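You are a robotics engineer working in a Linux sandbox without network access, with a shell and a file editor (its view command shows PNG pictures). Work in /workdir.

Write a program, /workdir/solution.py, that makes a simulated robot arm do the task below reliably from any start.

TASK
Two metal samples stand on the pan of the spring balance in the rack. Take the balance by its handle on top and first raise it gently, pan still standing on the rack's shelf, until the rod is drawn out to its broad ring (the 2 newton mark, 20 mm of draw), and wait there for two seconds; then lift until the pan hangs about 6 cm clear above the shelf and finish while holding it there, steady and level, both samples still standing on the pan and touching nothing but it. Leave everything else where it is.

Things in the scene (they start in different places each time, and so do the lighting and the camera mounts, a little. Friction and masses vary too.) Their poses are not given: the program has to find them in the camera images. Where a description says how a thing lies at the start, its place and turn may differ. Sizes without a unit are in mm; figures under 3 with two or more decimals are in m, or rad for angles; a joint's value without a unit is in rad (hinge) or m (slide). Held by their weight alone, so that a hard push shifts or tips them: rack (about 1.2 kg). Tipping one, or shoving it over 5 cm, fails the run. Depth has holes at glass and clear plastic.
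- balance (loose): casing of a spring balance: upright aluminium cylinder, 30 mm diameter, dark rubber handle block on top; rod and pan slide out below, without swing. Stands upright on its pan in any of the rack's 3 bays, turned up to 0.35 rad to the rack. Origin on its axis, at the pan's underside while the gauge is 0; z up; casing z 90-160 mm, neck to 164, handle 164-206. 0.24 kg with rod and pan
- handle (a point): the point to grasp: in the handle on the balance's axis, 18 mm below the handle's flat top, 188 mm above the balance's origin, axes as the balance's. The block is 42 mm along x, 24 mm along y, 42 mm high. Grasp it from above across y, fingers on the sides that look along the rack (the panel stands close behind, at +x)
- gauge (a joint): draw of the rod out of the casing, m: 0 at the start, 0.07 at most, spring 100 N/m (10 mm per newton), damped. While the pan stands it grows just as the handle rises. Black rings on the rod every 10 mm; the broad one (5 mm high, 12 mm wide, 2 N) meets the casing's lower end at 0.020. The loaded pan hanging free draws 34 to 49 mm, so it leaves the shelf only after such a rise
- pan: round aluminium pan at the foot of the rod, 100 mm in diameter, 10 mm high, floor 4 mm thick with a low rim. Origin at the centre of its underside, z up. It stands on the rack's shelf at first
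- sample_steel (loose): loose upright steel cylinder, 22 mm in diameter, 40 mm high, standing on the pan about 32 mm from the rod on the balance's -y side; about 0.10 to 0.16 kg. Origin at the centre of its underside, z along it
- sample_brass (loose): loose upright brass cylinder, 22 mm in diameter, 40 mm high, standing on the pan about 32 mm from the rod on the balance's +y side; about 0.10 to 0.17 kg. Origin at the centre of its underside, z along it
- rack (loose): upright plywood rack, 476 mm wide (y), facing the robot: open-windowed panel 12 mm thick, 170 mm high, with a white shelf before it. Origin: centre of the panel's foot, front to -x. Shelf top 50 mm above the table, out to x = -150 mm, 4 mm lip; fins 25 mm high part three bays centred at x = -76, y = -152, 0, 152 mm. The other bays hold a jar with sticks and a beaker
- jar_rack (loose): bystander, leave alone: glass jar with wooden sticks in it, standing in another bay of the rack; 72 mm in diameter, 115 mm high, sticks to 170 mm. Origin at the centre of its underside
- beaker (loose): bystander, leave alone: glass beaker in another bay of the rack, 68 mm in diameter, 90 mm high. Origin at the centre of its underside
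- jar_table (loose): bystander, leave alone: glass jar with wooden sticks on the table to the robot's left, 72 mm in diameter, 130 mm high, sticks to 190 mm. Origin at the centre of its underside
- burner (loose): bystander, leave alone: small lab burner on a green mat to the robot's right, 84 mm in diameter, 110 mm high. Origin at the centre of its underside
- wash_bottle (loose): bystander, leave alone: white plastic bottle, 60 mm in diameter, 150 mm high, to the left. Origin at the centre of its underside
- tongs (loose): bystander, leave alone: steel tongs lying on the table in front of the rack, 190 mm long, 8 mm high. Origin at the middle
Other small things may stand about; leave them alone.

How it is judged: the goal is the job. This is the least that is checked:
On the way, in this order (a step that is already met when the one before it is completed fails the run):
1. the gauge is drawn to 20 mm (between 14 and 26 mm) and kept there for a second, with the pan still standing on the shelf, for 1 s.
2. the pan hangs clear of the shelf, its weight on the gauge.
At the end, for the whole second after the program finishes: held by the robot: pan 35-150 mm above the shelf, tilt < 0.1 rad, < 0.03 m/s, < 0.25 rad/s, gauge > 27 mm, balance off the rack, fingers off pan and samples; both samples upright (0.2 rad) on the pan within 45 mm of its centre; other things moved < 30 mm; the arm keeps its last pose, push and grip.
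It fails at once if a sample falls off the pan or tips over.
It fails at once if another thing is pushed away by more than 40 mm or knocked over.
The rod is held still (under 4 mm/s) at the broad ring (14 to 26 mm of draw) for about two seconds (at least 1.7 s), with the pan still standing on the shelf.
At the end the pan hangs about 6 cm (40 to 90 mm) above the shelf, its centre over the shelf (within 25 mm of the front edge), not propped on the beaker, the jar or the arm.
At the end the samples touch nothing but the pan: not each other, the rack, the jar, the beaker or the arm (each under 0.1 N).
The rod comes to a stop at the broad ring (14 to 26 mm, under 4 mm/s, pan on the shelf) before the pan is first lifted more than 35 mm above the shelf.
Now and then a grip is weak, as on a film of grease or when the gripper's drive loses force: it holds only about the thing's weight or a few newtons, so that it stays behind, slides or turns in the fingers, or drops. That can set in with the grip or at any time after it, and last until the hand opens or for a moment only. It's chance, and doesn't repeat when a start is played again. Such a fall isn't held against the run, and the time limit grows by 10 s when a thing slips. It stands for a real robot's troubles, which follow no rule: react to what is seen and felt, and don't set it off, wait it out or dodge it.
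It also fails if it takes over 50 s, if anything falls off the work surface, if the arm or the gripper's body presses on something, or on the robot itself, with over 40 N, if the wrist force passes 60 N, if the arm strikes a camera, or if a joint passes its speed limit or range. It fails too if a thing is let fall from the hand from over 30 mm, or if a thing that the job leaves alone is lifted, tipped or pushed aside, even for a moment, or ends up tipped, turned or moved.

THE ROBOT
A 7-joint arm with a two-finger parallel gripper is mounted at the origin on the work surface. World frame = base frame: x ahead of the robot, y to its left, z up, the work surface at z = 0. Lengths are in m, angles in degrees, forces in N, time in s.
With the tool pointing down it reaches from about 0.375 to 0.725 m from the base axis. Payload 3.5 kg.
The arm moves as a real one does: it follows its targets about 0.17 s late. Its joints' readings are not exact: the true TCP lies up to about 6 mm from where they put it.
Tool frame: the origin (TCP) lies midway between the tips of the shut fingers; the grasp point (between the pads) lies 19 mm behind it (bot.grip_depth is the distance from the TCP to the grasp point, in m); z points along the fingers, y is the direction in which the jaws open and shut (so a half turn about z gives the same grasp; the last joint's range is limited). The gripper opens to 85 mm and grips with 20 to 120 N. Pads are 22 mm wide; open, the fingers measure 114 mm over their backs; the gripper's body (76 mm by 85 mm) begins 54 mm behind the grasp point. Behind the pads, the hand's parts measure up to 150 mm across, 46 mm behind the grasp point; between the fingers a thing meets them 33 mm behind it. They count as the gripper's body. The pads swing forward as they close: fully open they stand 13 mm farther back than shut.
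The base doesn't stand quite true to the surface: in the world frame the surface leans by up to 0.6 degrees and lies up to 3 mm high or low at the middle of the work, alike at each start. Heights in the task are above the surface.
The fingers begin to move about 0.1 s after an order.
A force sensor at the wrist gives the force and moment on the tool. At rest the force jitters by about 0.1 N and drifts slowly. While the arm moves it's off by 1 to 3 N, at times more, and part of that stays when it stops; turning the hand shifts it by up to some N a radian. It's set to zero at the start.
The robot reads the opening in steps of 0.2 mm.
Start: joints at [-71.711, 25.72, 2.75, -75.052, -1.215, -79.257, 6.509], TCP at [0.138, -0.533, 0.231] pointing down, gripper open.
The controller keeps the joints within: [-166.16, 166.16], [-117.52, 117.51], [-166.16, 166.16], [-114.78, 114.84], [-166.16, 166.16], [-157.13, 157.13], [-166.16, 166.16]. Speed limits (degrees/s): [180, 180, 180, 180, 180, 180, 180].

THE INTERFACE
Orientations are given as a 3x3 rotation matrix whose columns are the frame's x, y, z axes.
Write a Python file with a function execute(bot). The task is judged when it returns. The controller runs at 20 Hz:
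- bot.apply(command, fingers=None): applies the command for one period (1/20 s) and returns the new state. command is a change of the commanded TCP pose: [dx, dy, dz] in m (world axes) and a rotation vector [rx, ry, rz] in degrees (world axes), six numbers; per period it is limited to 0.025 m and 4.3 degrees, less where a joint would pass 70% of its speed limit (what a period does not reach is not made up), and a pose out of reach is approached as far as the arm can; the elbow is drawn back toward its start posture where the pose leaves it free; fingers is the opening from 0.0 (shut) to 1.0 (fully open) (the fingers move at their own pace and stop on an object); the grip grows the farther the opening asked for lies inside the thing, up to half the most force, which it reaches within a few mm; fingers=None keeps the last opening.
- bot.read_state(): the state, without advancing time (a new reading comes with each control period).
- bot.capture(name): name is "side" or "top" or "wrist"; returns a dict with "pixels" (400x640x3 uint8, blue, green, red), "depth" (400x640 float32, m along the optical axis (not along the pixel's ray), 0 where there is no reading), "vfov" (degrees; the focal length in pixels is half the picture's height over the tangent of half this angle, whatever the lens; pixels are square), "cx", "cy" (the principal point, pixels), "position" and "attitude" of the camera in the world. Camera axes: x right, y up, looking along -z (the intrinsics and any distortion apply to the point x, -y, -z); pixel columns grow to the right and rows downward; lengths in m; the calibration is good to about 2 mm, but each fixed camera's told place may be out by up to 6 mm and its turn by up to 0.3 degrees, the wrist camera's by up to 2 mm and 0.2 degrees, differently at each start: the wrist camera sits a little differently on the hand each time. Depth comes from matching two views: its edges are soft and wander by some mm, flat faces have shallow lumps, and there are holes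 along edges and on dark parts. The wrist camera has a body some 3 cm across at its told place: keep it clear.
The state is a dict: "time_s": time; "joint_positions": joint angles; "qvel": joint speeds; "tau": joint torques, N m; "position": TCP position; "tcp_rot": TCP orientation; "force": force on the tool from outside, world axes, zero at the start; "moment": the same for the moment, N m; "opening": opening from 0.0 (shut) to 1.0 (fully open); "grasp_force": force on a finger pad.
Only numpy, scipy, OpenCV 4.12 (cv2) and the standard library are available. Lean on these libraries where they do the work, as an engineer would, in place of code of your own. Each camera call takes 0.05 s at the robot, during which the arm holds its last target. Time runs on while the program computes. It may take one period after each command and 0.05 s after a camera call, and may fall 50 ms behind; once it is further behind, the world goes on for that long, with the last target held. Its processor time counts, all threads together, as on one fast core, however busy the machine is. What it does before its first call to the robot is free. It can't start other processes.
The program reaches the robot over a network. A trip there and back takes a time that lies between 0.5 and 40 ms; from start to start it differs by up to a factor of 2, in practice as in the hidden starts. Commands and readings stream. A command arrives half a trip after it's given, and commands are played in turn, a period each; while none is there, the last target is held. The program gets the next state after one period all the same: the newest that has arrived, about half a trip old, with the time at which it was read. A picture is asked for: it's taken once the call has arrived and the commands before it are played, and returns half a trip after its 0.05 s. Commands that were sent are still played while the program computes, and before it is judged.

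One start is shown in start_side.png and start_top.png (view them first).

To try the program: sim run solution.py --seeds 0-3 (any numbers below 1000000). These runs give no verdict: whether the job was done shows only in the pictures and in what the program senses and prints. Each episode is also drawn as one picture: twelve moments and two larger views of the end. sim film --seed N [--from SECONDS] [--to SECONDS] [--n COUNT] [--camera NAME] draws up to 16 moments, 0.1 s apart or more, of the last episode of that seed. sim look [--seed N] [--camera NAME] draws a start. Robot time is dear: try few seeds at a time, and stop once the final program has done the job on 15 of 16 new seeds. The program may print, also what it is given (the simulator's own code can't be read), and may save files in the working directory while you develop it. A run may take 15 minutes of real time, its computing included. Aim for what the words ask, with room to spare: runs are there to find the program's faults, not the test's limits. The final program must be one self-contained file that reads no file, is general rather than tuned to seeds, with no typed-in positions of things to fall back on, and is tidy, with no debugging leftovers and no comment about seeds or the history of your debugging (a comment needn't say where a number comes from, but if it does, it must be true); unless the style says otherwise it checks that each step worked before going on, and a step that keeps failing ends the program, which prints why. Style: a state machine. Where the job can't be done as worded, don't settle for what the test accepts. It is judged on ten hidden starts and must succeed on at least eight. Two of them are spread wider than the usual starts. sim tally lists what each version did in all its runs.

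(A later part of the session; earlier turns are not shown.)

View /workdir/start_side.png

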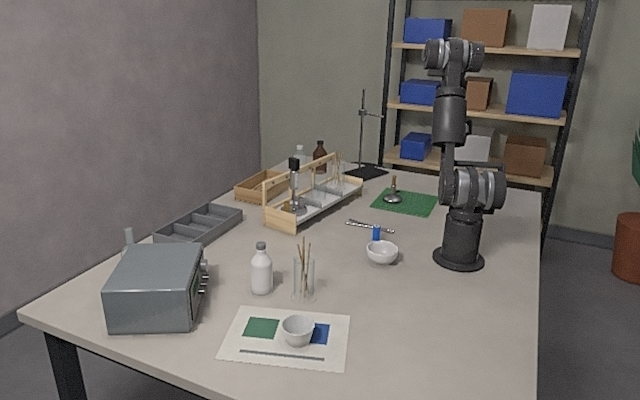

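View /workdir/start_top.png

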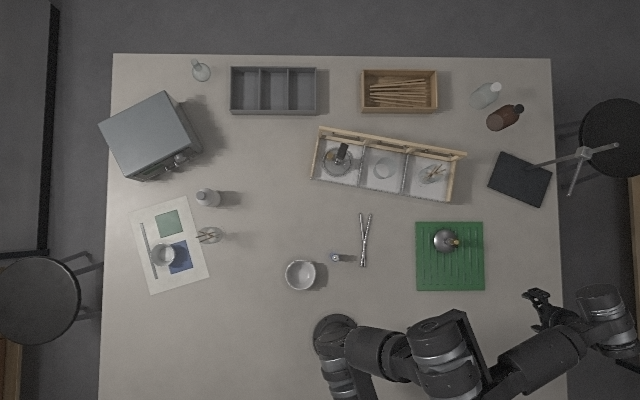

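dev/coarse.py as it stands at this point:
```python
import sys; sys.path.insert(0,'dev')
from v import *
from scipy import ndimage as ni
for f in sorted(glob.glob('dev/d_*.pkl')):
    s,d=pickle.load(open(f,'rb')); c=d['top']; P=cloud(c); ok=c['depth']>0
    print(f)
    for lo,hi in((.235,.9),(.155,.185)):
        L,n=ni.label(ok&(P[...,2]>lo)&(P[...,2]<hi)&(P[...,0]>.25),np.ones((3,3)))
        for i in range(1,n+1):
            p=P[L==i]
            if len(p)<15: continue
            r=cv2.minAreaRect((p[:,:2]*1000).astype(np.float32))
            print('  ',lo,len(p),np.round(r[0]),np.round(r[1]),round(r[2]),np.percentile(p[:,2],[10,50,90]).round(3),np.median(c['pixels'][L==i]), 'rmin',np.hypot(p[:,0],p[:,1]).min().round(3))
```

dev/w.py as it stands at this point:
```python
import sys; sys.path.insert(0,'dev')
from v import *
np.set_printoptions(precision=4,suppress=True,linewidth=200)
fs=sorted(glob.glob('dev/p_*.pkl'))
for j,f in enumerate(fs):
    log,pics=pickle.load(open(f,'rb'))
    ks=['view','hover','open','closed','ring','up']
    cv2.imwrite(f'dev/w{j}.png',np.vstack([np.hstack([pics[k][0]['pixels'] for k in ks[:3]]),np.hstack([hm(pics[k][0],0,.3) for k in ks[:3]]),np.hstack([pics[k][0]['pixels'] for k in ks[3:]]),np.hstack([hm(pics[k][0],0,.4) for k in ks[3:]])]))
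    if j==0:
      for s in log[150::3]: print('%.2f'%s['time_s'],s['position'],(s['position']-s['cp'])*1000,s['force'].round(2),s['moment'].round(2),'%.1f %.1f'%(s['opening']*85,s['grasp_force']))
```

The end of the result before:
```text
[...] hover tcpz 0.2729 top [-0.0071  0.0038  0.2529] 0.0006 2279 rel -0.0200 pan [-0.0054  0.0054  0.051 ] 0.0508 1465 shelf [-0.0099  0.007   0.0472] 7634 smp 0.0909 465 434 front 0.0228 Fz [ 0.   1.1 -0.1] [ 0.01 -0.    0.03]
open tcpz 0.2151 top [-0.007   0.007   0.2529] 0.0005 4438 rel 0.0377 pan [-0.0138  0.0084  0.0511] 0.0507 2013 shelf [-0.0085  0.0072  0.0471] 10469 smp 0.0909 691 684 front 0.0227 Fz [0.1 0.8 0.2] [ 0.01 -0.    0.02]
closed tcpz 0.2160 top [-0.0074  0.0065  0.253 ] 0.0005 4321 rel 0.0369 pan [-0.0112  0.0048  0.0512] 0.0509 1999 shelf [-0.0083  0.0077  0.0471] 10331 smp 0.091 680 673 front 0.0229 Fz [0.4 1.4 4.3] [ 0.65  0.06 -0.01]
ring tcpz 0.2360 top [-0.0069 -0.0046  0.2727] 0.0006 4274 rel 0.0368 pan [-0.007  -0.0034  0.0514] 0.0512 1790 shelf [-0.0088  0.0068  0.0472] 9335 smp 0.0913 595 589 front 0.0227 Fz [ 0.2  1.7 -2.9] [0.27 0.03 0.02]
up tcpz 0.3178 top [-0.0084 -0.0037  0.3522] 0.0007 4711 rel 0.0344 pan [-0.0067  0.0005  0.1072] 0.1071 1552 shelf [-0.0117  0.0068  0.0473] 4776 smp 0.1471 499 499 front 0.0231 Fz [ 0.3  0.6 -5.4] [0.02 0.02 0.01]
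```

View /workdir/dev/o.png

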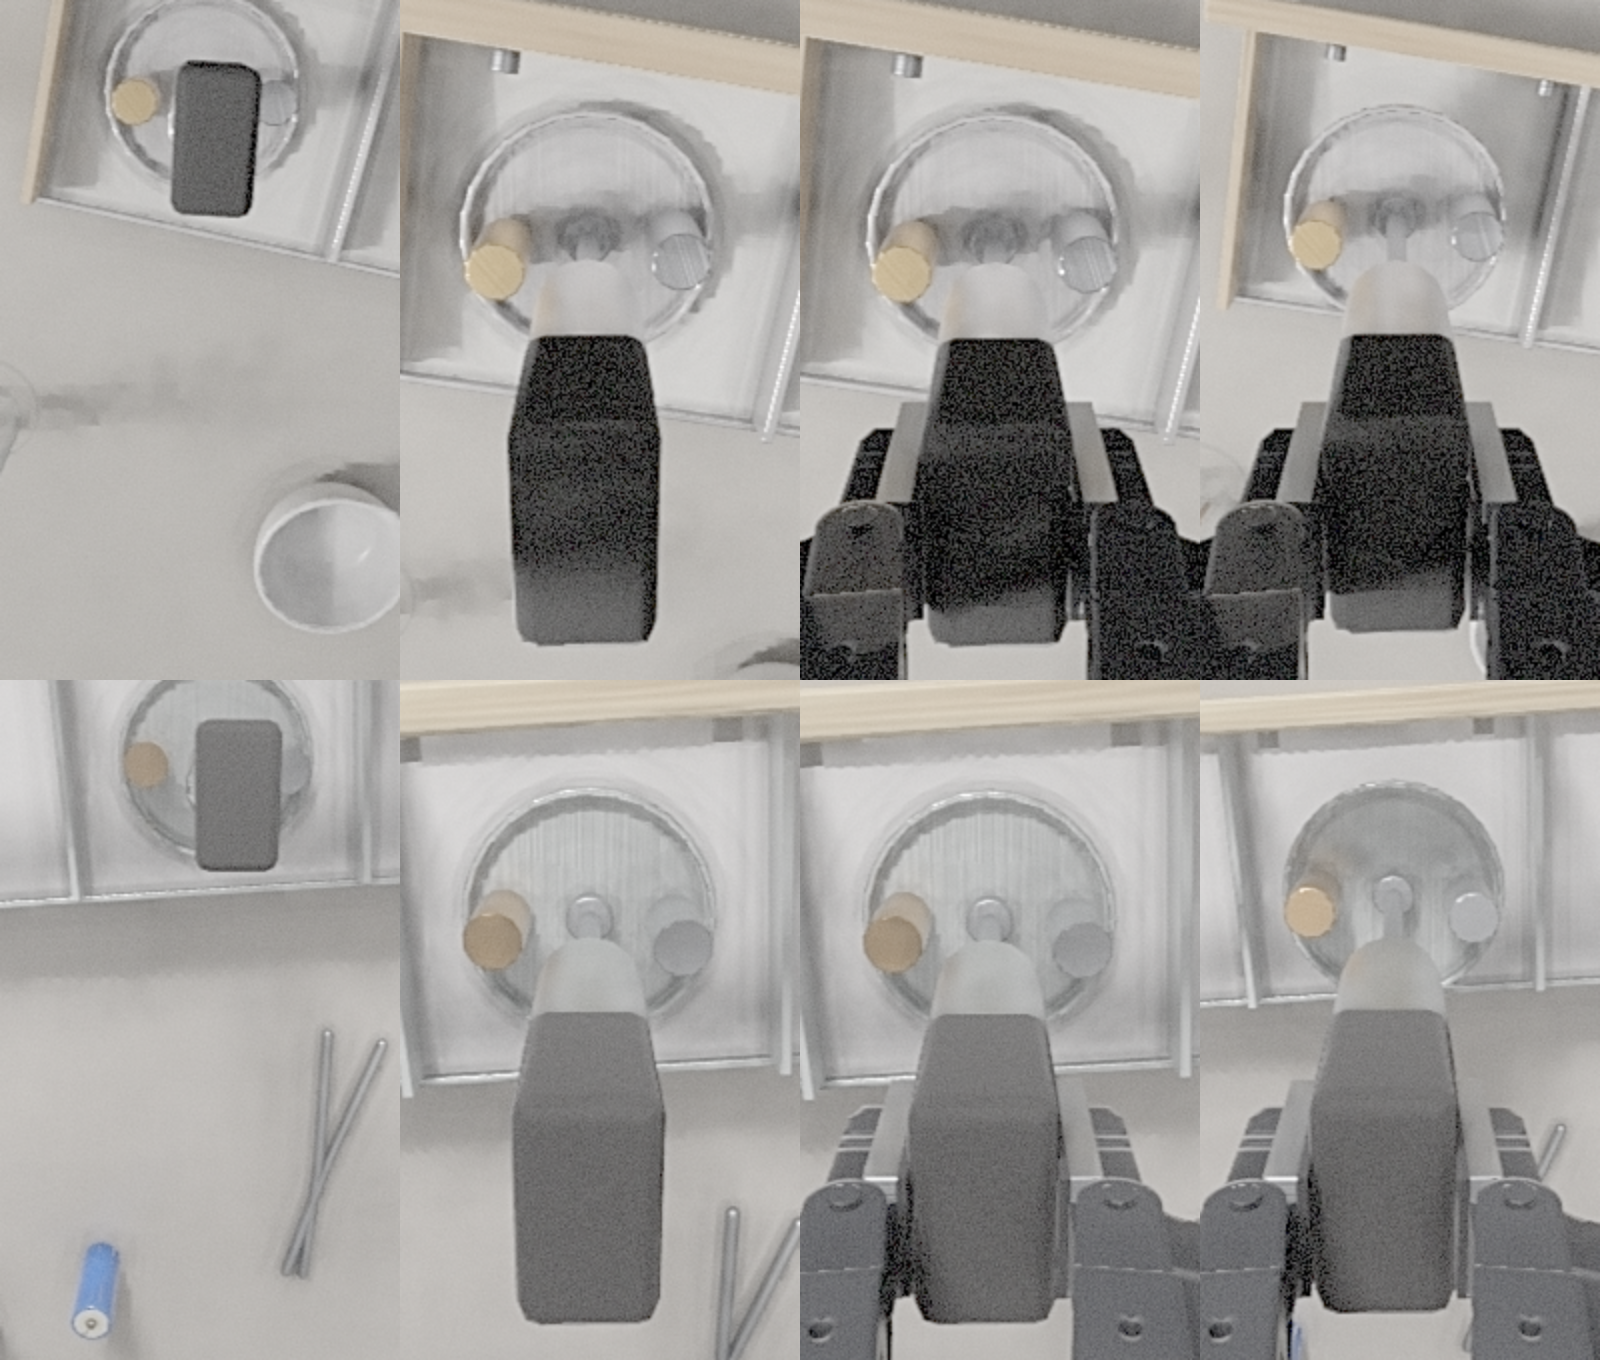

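```bash
cd /workdir; cat > solution.py <<'E'
"""Draw a spring balance to its 2 N ring, wait, then lift its pan 6 cm off the shelf.

The top camera finds the handle roughly and the wrist camera finds it exactly.
While the balance is held, wrist depth pictures give the heights of handle, pan
and shelf, and from them the rod's draw, the pan's clearance and any slip.

LOCATE -> APPROACH -> ALIGN -> GRASP -> DRAW -> WAIT -> LIFT -> HOLD -> DONE
A failed step with the hand shut leads through SET_DOWN back to ALIGN; one with
the hand open leads through BACK_OFF.
"""
from collections import Counter
from dataclasses import dataclass
from enum import Enum, auto

import cv2
import numpy as np
from scipy import ndimage
from scipy.spatial.transform import Rotation

# Sizes of the things, m.
SHELF_HEIGHT = 0.050
BALANCE_HEIGHT = 0.206
HANDLE_LENGTH = 0.042
HANDLE_WIDTH = 0.024
GRASP_BELOW_TOP = 0.018
PAN_FLOOR = 0.004
SAMPLE_HEIGHT = 0.040

# The job.
RING_DRAW = 0.020
RING_TOLERANCE = 0.003
RING_WAIT = 2.1             # s
HANGING_DRAW = 0.041        # middle of the range of the freely hanging pan
CLEARANCE = 0.060
CLEARANCE_TOLERANCE = 0.008
STEADY_TIME = 1.0           # s
MAX_TILT = 0.06             # rad

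# The robot.
PERIOD = 0.05               # s
STROKE = 0.085
REACH = (0.33, 0.78)        # distances from the base at which a handle is looked for
HOVER = 0.055               # fingertips above the handle while travelling and looking
OPEN, SHUT = 1.0, 0.18
STILL_SPEED = 0.003         # m/s
BUMP_FORCE = 12.0           # N

# The grip.
FIRM_FORCE = 30.0           # N on a pad
WEAK_TIME = 0.3             # s of less than that before the grip is renewed
MAX_SLIP = 0.008            # slide in the fingers beyond which the grip is renewed
CREEP = 0.0005              # slide that counts as movement during a wait

MAX_FAILURES = 4            # of any one step


class State(Enum):
    LOCATE = auto()
    APPROACH = auto()
    ALIGN = auto()
    GRASP = auto()
    DRAW = auto()
    WAIT = auto()
    LIFT = auto()
    HOLD = auto()
    SET_DOWN = auto()
    BACK_OFF = auto()
    DONE = auto()


class StepFailed(Exception):
    """A step did not work; the message says why."""


# ---------------------------------------------------------------- perception

@dataclass
class Pose:
    """The standing balance: its origin on the shelf and its axes (z up) in the world."""
    origin: np.ndarray
    axes: np.ndarray

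    def to_local(self, points):
        return (points - self.origin) @ self.axes

    def above(self, height):
        return self.origin + height * self.axes[:, 2]

    @property
    def tool_rotation(self):
        """Fingers down, jaws across the handle, wrist camera on the panel's side."""
        return self.axes * [1, -1, -1]


@dataclass
class Reading:
    """What one wrist picture tells of the balance."""
    rise: float         # of the handle over its height at rest
    draw: float         # of the rod out of the casing
    clearance: float    # of the pan over the shelf
    tilt: float         # of the pan against the shelf
    sag: float          # distance of the handle's top below the camera
    samples: int        # how many stand upright on the pan


def point_map(picture, stride=1):
    """World point of each pixel (NaN where there is no depth)."""
    rows, cols = picture["depth"].shape
    focal = rows / 2 / np.tan(np.radians(picture["vfov"]) / 2)
    depth = picture["depth"][::stride, ::stride]
    depth = np.where(depth > 0, depth, np.nan)
    x = (np.arange(0, cols, stride) - picture["cx"]) / focal
    y = (picture["cy"] - np.arange(0, rows, stride)) / focal
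    seen = np.stack([x * depth, y[:, None] * depth, -depth], axis=-1)
    return seen @ picture["attitude"].T + picture["position"]


def points_near(picture, centre, stride=1):
    """World points within 10 cm, in x and y, of the centre."""
    grid = point_map(picture, stride)
    return grid[(abs(grid[..., 0] - centre[0]) < 0.1) & (abs(grid[..., 1] - centre[1]) < 0.1)]


def require(points, least, name):
    if len(points) < least:
        raise StepFailed(f"the {name} is not seen")
    return points


def fit_plane(points):
    """(a, b, c) of z = a x + b y + c, leaving out stray points."""
    design = np.c_[points[:, :2], np.ones(len(points))]
    plane = np.array([0.0, 0.0, np.median(points[:, 2])])
    for _ in range(3):
        miss = abs(points[:, 2] - design @ plane)
        keep = miss <= 3 * np.median(miss)
        plane = np.linalg.lstsq(design[keep], points[keep, 2], rcond=None)[0]
    return plane


def top_face(points):
    """The points of the highest flat face among these."""
    rough = np.percentile(points[:, 2], 85)
    height = np.median(points[abs(points[:, 2] - rough) < 0.004, 2])
    return points[abs(points[:, 2] - height) < 0.0025]


def outline(points):
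    """Centre, heading of the long side, length and width of a flat rectangular patch."""
    hull = cv2.convexHull((points[:, :2] * 1000).astype(np.float32))
    m = cv2.moments(hull)
    if m["m00"] == 0:
        raise StepFailed("the handle's top is not seen")
    centre = np.array([m["m10"], m["m01"]]) / m["m00"] / 1000
    heading = 0.5 * np.arctan2(2 * m["mu11"], m["mu20"] - m["mu02"])
    width, length = sorted(cv2.minAreaRect(hull)[1])
    return centre, heading, length / 1000, width / 1000


def upright_axes(heading, up=(0.0, 0.0, 1.0)):
    z = np.array(up) / np.linalg.norm(up)
    y = np.cross(z, [np.cos(heading), np.sin(heading), 0.0])
    y /= np.linalg.norm(y)
    return np.column_stack([np.cross(y, z), y, z])


def find_balance(picture):
    """Rough pose from the top camera: a small patch at handle height with shelf around it."""
    grid = point_map(picture)
    z = grid[..., 2]
    expected = SHELF_HEIGHT + BALANCE_HEIGHT
    distance = np.hypot(grid[..., 0], grid[..., 1])
    in_reach = (distance > REACH[0]) & (distance < REACH[1]) & (grid[..., 0] > 0)
    high = in_reach & (z > expected - 0.022)
    labels, count = ndimage.label(ndimage.binary_dilation(high, iterations=2))
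    shelf = grid[in_reach & (abs(z - SHELF_HEIGHT) < 0.016)]
    best, best_support = None, 0
    for label in range(1, count + 1):
        patch = grid[high & (labels == label)]
        if len(patch) < 15 or np.percentile(patch[:, 2], 90) > expected + 0.025:
            continue
        centre, heading, length, _ = outline(patch)
        support = np.sum(np.linalg.norm(shelf[:, :2] - centre, axis=1) < 0.075)
        if length < 1.8 * HANDLE_LENGTH and support > max(best_support, 100):
            origin = np.r_[centre, np.percentile(patch[:, 2], 70) - BALANCE_HEIGHT]
            best, best_support = Pose(origin, upright_axes(heading)), support
    if best is None:
        raise StepFailed("the top camera shows no handle above a shelf")
    return best


def shelf_points(local, tolerance):
    """The strip of shelf around the pan, from points in the balance's frame."""
    radius = np.hypot(local[:, 0], local[:, 1])
    strip = (radius > 0.055) & (radius < 0.072) & (abs(local[:, 2]) < tolerance)
    return require(local[strip], 100, "shelf")


def refine_balance(picture, guess):
    """Exact pose of the standing balance from the wrist camera, fingers open."""
    local = guess.to_local(points_near(picture, guess.origin))
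    near = ((abs(local[:, 0]) < 0.05) & (abs(local[:, 1]) < 0.034)
            & (abs(local[:, 2] - BALANCE_HEIGHT) < 0.02))
    top = top_face(require(local[near], 200, "handle"))
    central = np.linalg.norm(top[:, :2] - np.median(top[:, :2], axis=0), axis=1) < 0.03
    centre, heading, length, width = outline(require(top[central], 150, "handle's top"))
    if abs(length - HANDLE_LENGTH) > 0.009 or abs(width - HANDLE_WIDTH) > 0.007:
        raise StepFailed(f"the handle's top looks {length * 1000:.0f} by {width * 1000:.0f} mm")
    top_centre = np.r_[centre, np.median(top[:, 2])]
    a, b, c = fit_plane(shelf_points(local - top_centre + [0, 0, BALANCE_HEIGHT], 0.012))
    if abs(c) > 0.005 or np.hypot(a, b) > 0.05:
        raise StepFailed("the balance does not stand flat on the shelf")
    axes = guess.axes @ upright_axes(heading, (-a, -b, 1.0))
    return Pose(guess.origin + guess.axes @ top_centre - BALANCE_HEIGHT * axes[:, 2], axes)


def read_balance(picture, pose):
    """Measure the balance, which is on or straight above its standing pose."""
    local = pose.to_local(points_near(picture, pose.origin, stride=2))
    x, y, z = local.T
    radius = np.hypot(x, y)
    shelf = np.median(shelf_points(local, 0.012)[:, 2])
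    column = (abs(x) < 0.015) & (abs(y) < 0.005) & (z > BALANCE_HEIGHT - 0.01)
    top = np.median(top_face(require(local[column], 30, "handle"))[:, 2])
    below_casing = z < top - BALANCE_HEIGHT + 0.06
    bare = (x > 0.016) & (radius < 0.042) & (abs(y) < x) & below_casing
    floor_points = require(local[bare], 40, "pan")
    floor = np.median(floor_points[:, 2])
    a, b, _ = fit_plane(floor_points)
    sample_tops = (radius < 0.056) & (abs(z - floor - SAMPLE_HEIGHT) < 0.005)
    return Reading(
        rise=top - shelf - BALANCE_HEIGHT,
        draw=top - floor - (BALANCE_HEIGHT - PAN_FLOOR),
        clearance=floor - shelf - PAN_FLOOR,
        tilt=np.hypot(a, b),
        sag=pose.to_local(picture["position"])[2] - top,
        samples=sum(np.sum(sample_tops & (side * y > 0.014)) > 25 for side in (-1, 1)))


# -------------------------------------------------------------------- motion

def ease(fraction):
    """Minimum-jerk progress from 0 to 1."""
    s = np.clip(fraction, 0.0, 1.0)
    return s ** 3 * (10 - 15 * s + 6 * s * s)


def turn_between(start, goal):
    return Rotation.from_matrix(goal @ start.T).as_rotvec()


class Arm:
    """Keeps track of the commanded TCP pose and moves it smoothly."""

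    def __init__(self, bot):
        self.bot = bot
        self.state = bot.read_state()
        self.speed = 0.0
        self.adopt_measured_pose()

    @property
    def time(self):
        return self.state["time_s"]

    @property
    def position(self):
        return self.state["position"]

    @property
    def gap(self):
        return self.state["opening"] * STROKE

    def adopt_measured_pose(self):
        """At rest, take the measured pose as the commanded one."""
        self.target = self.position.copy()
        self.target_rotation = self.state["tcp_rot"].copy()

    def step(self, position=None, rotation=None, fingers=None):
        """One control period; what is not given is kept."""
        position = self.target if position is None else position
        rotation = self.target_rotation if rotation is None else rotation
        turn = np.degrees(turn_between(self.target_rotation, rotation))
        last_position, last_time = self.position.copy(), self.time
        self.state = self.bot.apply(np.r_[position - self.target, turn], fingers)
        self.target, self.target_rotation = position, rotation
        if self.time > last_time:
            self.speed = np.linalg.norm(self.position - last_position) / (self.time - last_time)

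    def pause(self, duration):
        for _ in range(round(duration / PERIOD)):
            self.step()

    def settle(self):
        self.pause(0.25)
        deadline = self.time + 1.0
        while self.speed > STILL_SPEED and self.time < deadline:
            self.step()

    def follow(self, path, rotation, duration, guarded=False):
        """Move along path(0..1) while turning to the rotation; if guarded, stop at a bump."""
        start_rotation, start_force = self.target_rotation, self.state["force"].copy()
        turn = turn_between(start_rotation, rotation)
        count = int(np.ceil(duration / PERIOD))
        for i in range(1, count + 1):
            s = ease(i / count)
            self.step(path(s), Rotation.from_rotvec(s * turn).as_matrix() @ start_rotation)
            if guarded and np.linalg.norm(self.state["force"] - start_force) > BUMP_FORCE:
                raise StepFailed("the hand bumped into something")

    def move(self, position, rotation, speed=0.06, guarded=True):
        """Straight move at about this mean speed, then come to rest."""
        start = self.target
        angle = np.linalg.norm(turn_between(self.target_rotation, rotation))
        duration = 0.3 + max(np.linalg.norm(position - start) / speed, angle / 0.6)
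        self.follow(lambda s: start + s * (position - start), rotation, duration, guarded)
        self.settle()

    def swing(self, position, rotation):
        """Arc around the base, reaching outward only toward the end, then come to rest."""
        start = self.target
        r0, r1 = np.hypot(*start[:2]), np.hypot(*position[:2])
        a0, a1 = np.arctan2(start[1], start[0]), np.arctan2(position[1], position[0])

        def path(s):
            radius = r0 + (r1 - r0) * (s ** 3 if r1 > r0 else s)
            angle = a0 + (a1 - a0) * s
            height = start[2] + (position[2] - start[2]) * s
            return np.array([radius * np.cos(angle), radius * np.sin(angle), height])

        turn = np.linalg.norm(turn_between(self.target_rotation, rotation))
        self.follow(path, rotation, 1.0 + max(abs(a1 - a0), turn) / 0.9)
        self.settle()

    def open_hand(self):
        deadline = self.time + 1.5
        while self.state["opening"] < 0.97:
            if self.time > deadline:
                raise StepFailed("the hand does not open")
            self.step(fingers=OPEN)


# ------------------------------------------------------------- state machine

class Job:
    """Each state is a method that returns the next state or raises StepFailed."""

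    AFTER_FAILURE = {
        State.LOCATE: State.LOCATE,
        State.APPROACH: State.APPROACH,
        State.ALIGN: State.BACK_OFF,
        State.GRASP: State.SET_DOWN,
        State.DRAW: State.SET_DOWN,
        State.WAIT: State.SET_DOWN,
        State.LIFT: State.SET_DOWN,
        State.HOLD: State.SET_DOWN,
        State.SET_DOWN: State.SET_DOWN,
        State.BACK_OFF: State.BACK_OFF,
    }

    def __init__(self, bot):
        self.bot = bot
        self.arm = Arm(bot)
        self.grasp_height = BALANCE_HEIGHT - GRASP_BELOW_TOP - bot.grip_depth
        self.pose = None        # of the balance standing on the shelf
        self.reading = None     # the latest
        self.grasp_sag = None   # Reading.sag when the grip was taken
        self.last_firm = None   # when the pads last pressed firmly

    def run(self):
        failures = Counter()
        state = State.LOCATE
        while state is not State.DONE:
            try:
                state = getattr(self, state.name.lower())()
            except StepFailed as reason:
                self.say(f"{state.name} failed: {reason}")
                failures[state] += 1
                failed, state = state, self.AFTER_FAILURE[state]
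                if failures[failed] >= MAX_FAILURES:
                    self.give_up(failed, reason, holding=state is State.SET_DOWN)
                    return

    def give_up(self, failed, reason, holding):
        self.say(f"giving up: {failed.name} keeps failing ({reason})")
        if holding:
            try:
                self.set_down()
            except StepFailed as trouble:
                self.say(f"could not put the balance down: {trouble}")

    def say(self, text):
        print(f"[{self.arm.time:5.1f} s] {text}")

    # Helpers for the time in which the balance is held.

    @property
    def slip(self):
        return self.reading.sag - self.grasp_sag

    def handle_between_pads(self):
        return abs(self.arm.gap - HANDLE_WIDTH) < 0.005

    def look(self):
        self.reading = read_balance(self.bot.capture("wrist"), self.pose)

    def watch_grip(self):
        """Take a new reading; fail if the grip is seen or felt to give way."""
        if not self.handle_between_pads():
            raise StepFailed("the handle has left the fingers")
        if self.arm.state["grasp_force"] > FIRM_FORCE:
            self.last_firm = self.arm.time
        elif self.arm.time - self.last_firm > WEAK_TIME:
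            raise StepFailed(f"the grip has fallen to {self.arm.state['grasp_force']:.0f} N")
        self.look()
        if self.slip > MAX_SLIP:
            raise StepFailed(f"the handle has slid {self.slip * 1000:.0f} mm in the fingers")

    def raise_by(self, height, speed):
        """Move the handle up the balance's axis, watching the grip, and come to rest."""
        arm = self.arm
        start, began = arm.target, arm.time
        duration = 0.5 + abs(height) / speed
        while arm.time - began < duration + 0.3:
            arm.step(start + ease((arm.time - began) / duration) * height * self.pose.axes[:, 2])
            self.watch_grip()

    def keep_still(self, duration, in_place):
        """Wait until hand and handle have been still for this long.

        Returns False as soon as in_place() no longer holds.
        """
        arm = self.arm
        deadline = arm.time + duration + 5.0
        since, sag = arm.time, self.reading.sag
        while arm.time - since < duration:
            if arm.time > deadline:
                raise StepFailed("the balance does not come to rest")
            arm.step()
            self.watch_grip()
            if not in_place():
                return False
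            if (arm.speed > STILL_SPEED or abs(self.reading.sag - sag) > CREEP
                    or arm.state["grasp_force"] < FIRM_FORCE):
                since, sag = arm.time, self.reading.sag
        return True

    def at_ring(self):
        return (abs(self.reading.draw - RING_DRAW) < RING_TOLERANCE
                and self.reading.clearance < 0.003)

    def at_height(self):
        return abs(self.reading.clearance - CLEARANCE) < CLEARANCE_TOLERANCE

    # The states.

    def locate(self):
        self.arm.step()
        self.pose = find_balance(self.bot.capture("top"))
        return State.APPROACH

    def approach(self):
        arm = self.arm
        hover = self.pose.above(BALANCE_HEIGHT + HOVER)
        arm.move(np.r_[arm.target[:2], hover[2]], arm.target_rotation, speed=0.15, guarded=False)
        arm.swing(hover, self.pose.tool_rotation)
        miss = np.linalg.norm(arm.position - hover)
        arm.adopt_measured_pose()
        if miss > 0.02:
            raise StepFailed(f"the hand stopped {miss * 1000:.0f} mm short of the handle")
        return State.ALIGN

    def align(self):
        """Bring the open fingers around the handle, measuring it anew after each move."""
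        arm = self.arm
        for _ in range(5):
            self.pose = refine_balance(self.bot.capture("wrist"), self.pose)
            rotation = self.pose.tool_rotation
            along, across, height = self.pose.to_local(arm.position)
            turn = np.linalg.norm(turn_between(arm.state["tcp_rot"], rotation))
            if (abs(along) < 0.003 and abs(across) < 0.0012 and turn < 0.04
                    and abs(height - self.grasp_height) < 0.002):
                return State.GRASP
            arm.adopt_measured_pose()
            if np.hypot(along, across) > 0.015 or turn > 0.25:
                arm.move(self.pose.above(height), rotation)
            else:
                arm.move(self.pose.above(self.grasp_height), rotation)
        raise StepFailed("the hand does not line up with the handle")

    def grasp(self):
        arm = self.arm
        near = (HANDLE_WIDTH + 0.012) / STROKE
        for opening in np.r_[np.linspace(OPEN, near, 10), np.linspace(near, SHUT, 10)]:
            arm.step(fingers=opening)
        arm.pause(0.3)
        if not self.handle_between_pads():
            raise StepFailed(f"the fingers shut to {arm.gap * 1000:.0f} mm")
        self.look()
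        self.grasp_sag, self.last_firm = self.reading.sag, arm.time
        return State.DRAW

    def draw(self):
        for _ in range(3):
            self.raise_by(RING_DRAW - self.reading.rise, speed=0.016)
            if self.at_ring():
                return State.WAIT
        raise StepFailed(f"the rod is drawn {self.reading.draw * 1000:.0f} mm, not to the ring")

    def wait(self):
        if not self.keep_still(RING_WAIT, self.at_ring):
            return State.DRAW
        self.say(f"waited at the ring: draw {self.reading.draw * 1000:.1f} mm")
        return State.LIFT

    def lift(self):
        for _ in range(3):
            hanging = self.reading.clearance > 0.005
            draw = self.reading.draw if hanging else HANGING_DRAW
            self.raise_by(CLEARANCE + draw - self.reading.rise, speed=0.028)
            if self.at_height():
                return State.HOLD
        raise StepFailed(f"the pan is {self.reading.clearance * 1000:.0f} mm above the shelf")

    def hold(self):
        if not self.keep_still(STEADY_TIME, self.at_height):
            return State.LIFT
        seen = self.reading
        if seen.tilt > MAX_TILT:
            raise StepFailed(f"the pan hangs {seen.tilt:.2f} rad out of level")
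        if seen.samples < 2:
            raise StepFailed(f"only {seen.samples} of the samples stand on the pan")
        self.say(f"done: pan {seen.clearance * 1000:.0f} mm above the shelf, "
                 f"draw {seen.draw * 1000:.0f} mm, tilt {seen.tilt:.3f} rad, "
                 f"slip {self.slip * 1000:.1f} mm, both samples standing")
        return State.DONE

    def set_down(self):
        """Lower the handle until the balance rests on the shelf, then let go."""
        arm, up = self.arm, self.pose.axes[:, 2]
        deadline = arm.time + 6.0
        stride = 0.0
        while self.handle_between_pads():
            if arm.time > deadline:
                raise StepFailed("the balance does not come down on the shelf")
            try:
                self.look()
                rise = self.reading.rise
            except StepFailed:
                rise = self.pose.to_local(arm.position)[2] - self.grasp_height
            if rise < 0.003:
                break
            still_to_command = rise - (arm.position - arm.target) @ up
            stride = min(stride + 0.002, 0.007, 0.5 * still_to_command)
            arm.step(arm.target - stride * up)
        if not self.handle_between_pads():
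            arm.step(arm.position + 0.002 * up, fingers=OPEN)
        arm.open_hand()
        arm.settle()
        return State.ALIGN

    def back_off(self):
        """Rise clear of the handle and look for it over the whole width of the bay."""
        arm = self.arm
        arm.open_hand()
        hover = self.pose.above(BALANCE_HEIGHT + HOVER)
        arm.move(np.r_[arm.target[:2], hover[2]], arm.target_rotation, guarded=False)
        local = self.pose.to_local(points_near(self.bot.capture("wrist"), self.pose.origin))
        top = top_face(require(local[abs(local[:, 2] - BALANCE_HEIGHT) < 0.02], 200, "handle"))
        shift = np.median(top, axis=0) - [0, 0, BALANCE_HEIGHT]
        self.pose = Pose(self.pose.origin + self.pose.axes @ shift, self.pose.axes)
        arm.move(self.pose.above(BALANCE_HEIGHT + HOVER), arm.target_rotation)
        return State.ALIGN


def execute(bot):
    Job(bot).run()
E
cat > dev/off.py <<'E'
import sys,glob,pickle,time; sys.path.insert(0,'.')
from solution import *
np.set_printoptions(precision=4,suppress=True,linewidth=200)
for f in sorted(glob.glob('dev/d_*.pkl')):
    t=time.time();p=find_balance(pickle.load(open(f,'rb'))[1]['top']);print(p.origin,p.axes[:,0],time.time()-t)
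for f in sorted(glob.glob('dev/p_*.pkl')):
    log,pics=pickle.load(open(f,'rb')); p=find_balance(pics['top'][0]);print(p.origin)
    for k in('view','hover','open'):
        t=time.time();p=refine_balance(pics[k][0],p);print(k,p.origin,np.degrees(np.arctan2(p.axes[1,0],p.axes[0,0])),p.axes[:,2],time.time()-t)
    for k in('open','closed','ring','up'):
        t=time.time();r=read_balance(pics[k][0],p);print(k,np.array(list(vars(r).values())),time.time()-t)
E
OMP_NUM_THREADS=1 python3 dev/off.py
cat > dev/tail.py <<'E'

import pickle, time as _t
class Spy:
    def __init__(s,bot): s.b=bot; s.grip_depth=bot.grip_depth; s.log=[]; s.job=None; s.pics=[]
    def read_state(s): return s.b.read_state()
    def apply(s,c,f=None):
        st=s.b.apply(c,f); import sys
        fr=sys._getframe(); name=''
        while fr:
            if fr.f_code.co_name.upper() in State.__members__: name=fr.f_code.co_name
            fr=fr.f_back
        s.log.append(dict(st,c=c,f=f,name=name,r=vars(s.job.reading).copy() if s.job.reading else None)); return st
    def capture(s,n):
        c=s.b.capture(n)
        s.pics.append((len(s.log),c)); return c
def execute(bot):
    spy=Spy(bot); spy.job=Job(spy)
    try: spy.job.run()
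    finally:
        tag='%d'%(_t.time()*1000%1e9); print('log',tag)
        pickle.dump((spy.log,spy.pics[:4]+spy.pics[4::8]+spy.pics[-1:]),open('dev/l_%s.pkl'%tag,'wb'))
E
```

```text
[ 0.5982 -0.3158  0.0482] [ 0.9675 -0.2527  0.    ] 0.03156399726867676
[0.5445 0.1393 0.0528] [ 0.9607 -0.2777  0.    ] 0.023047208786010742
[0.5166 0.2135 0.0514] [ 0.9839  0.1786 -0.    ] 0.02095317840576172
[ 0.6251 -0.0191  0.0448] [ 0.9994  0.0354 -0.    ] 0.01839590072631836
[0.5165 0.2134 0.0513]
view [0.5116 0.2089 0.0492] -1.3156019562209265 [ 0.0095 -0.0089  0.9999] 0.014447927474975586
hover [0.5127 0.2084 0.0493] -1.7210718223513075 [ 0.0082 -0.0073  0.9999] 0.014988183975219727
open [0.5124 0.2084 0.0493] -2.610842914984359 [ 0.0084 -0.0079  0.9999] 0.01793503761291504
open [-0.0002 -0.0001 -0.0001  0.0049  0.106   2.    ] 0.003469228744506836
closed [-0.0002 -0.0001 -0.0001  0.0116  0.1069  2.    ] 0.003233671188354492
ring [0.0196 0.0195 0.0001 0.0111 0.1068 2.    ] 0.00331878662109375
up [0.098  0.04   0.058  0.0049 0.1105 2.    ] 0.0028464794158935547
[ 0.6241 -0.0199  0.0447]
view [ 0.6274 -0.0313  0.0465] 6.937204771802375 [ 0.0095 -0.0073  0.9999] 0.012496471405029297
hover [ 0.628  -0.0316  0.0467] 5.60181104070756 [ 0.0102 -0.0058  0.9999] 0.013055086135864258
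open [ 0.6282 -0.0316  0.0466] 6.4972490560094265 [ 0.009  -0.0062  0.9999] 0.015414237976074219
open [-0.0003 -0.0001 -0.0001  0.0083  0.1056  2.    ] 0.003355264663696289
closed [-0.0002 -0.0001 -0.      0.0062  0.1068  2.    ] 0.003308534622192383
ring [0.0196 0.0193 0.0003 0.0102 0.1069 2.    ] 0.003401041030883789
up [0.099  0.043  0.056  0.0063 0.1092 2.    ] 0.003121614456176758
```

```bash
cd /workdir; cat solution.py dev/tail.py > logged.py; sim run logged.py --seeds 2-5
cat > dev/show.py <<'E'
import sys,pickle,numpy as np
np.set_printoptions(precision=1,suppress=True,linewidth=200)
log,pics=pickle.load(open('dev/l_%s.pkl'%sys.argv[1],'rb'))
t0=float(sys.argv[2]) if len(sys.argv)>2 else 0; t1=float(sys.argv[3]) if len(sys.argv)>3 else 99
for a,s in zip(log,log[1:]):
    if not t0<=s['time_s']<=t1: continue
    v=(s['position']-a['position'])/max(s['time_s']-a['time_s'],1e-3)*1000
    r=s['r']; 
    print('%.2f %-8s'%(s['time_s'],s['name']),s['position']*1000,'v',v,'F',s['force'],'M%.2f'%np.linalg.norm(s['moment']),'%.1f %.0fN'%(s['opening']*85,s['grasp_force']),r and ' '.join('%s %.1f'%(k,x*1000) for k,x in list(r.items())[:5]))
E
```

```text
seed 2: ran (20.92 s)
  peaks (forces smoothed over 0.04 s; joint_speed as a share of its limit): {'wrist_N': 5.51, 'joint_speed': 0.25}
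  printed:
    [  4.9 s] APPROACH failed: the hand stopped 44 mm short of the handle
    [ 14.8 s] waited at the ring: draw 20.5 mm
    [ 19.5 s] done: pan 57 mm above the shelf, draw 44 mm, tilt 0.019 rad, slip -0.1 mm, both samples standing
    log 225883058
seed 3: ran (20.4 s)
  peaks (forces smoothed over 0.04 s; joint_speed as a share of its limit): {'wrist_N': 5.49, 'joint_speed': 0.3}
  printed:
    [ 13.0 s] waited at the ring: draw 20.1 mm
    [ 19.0 s] done: pan 57 mm above the shelf, draw 44 mm, tilt 0.005 rad, slip 0.1 mm, both samples standing
    log 225878930
seed 4: ran (22.57 s)
  peaks (forces smoothed over 0.04 s; joint_speed as a share of its limit): {'wrist_N': 5.49, 'joint_speed': 0.25}
  printed:
    [  5.1 s] APPROACH failed: the hand stopped 36 mm short of the handle
    [ 16.4 s] waited at the ring: draw 20.3 mm
    [ 21.2 s] done: pan 57 mm above the shelf, draw 44 mm, tilt 0.010 rad, slip 0.0 mm, both samples standing
    log 225880537
seed 5: ran (22.45 s)
  peaks (forces smoothed over 0.04 s; joint_speed as a share of its limit): {'wrist_N': 5.45, 'joint_speed': 0.25}
  printed:
    [  4.7 s] APPROACH failed: the hand stopped 72 mm short of the handle
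    [ 16.3 s] waited at the ring: draw 20.2 mm
    [ 21.1 s] done: pan 58 mm above the shelf, draw 42 mm, tilt 0.004 rad, slip 0.1 mm, both samples standing
    log 225879587
seed 2 drawn, picture: /workdir/pics/film_10_2.png
seed 3 drawn, picture: /workdir/pics/film_10_3.png
seed 4 drawn, picture: /workdir/pics/film_10_4.png
seed 5 drawn, picture: /workdir/pics/film_10_5.png
4 run
```

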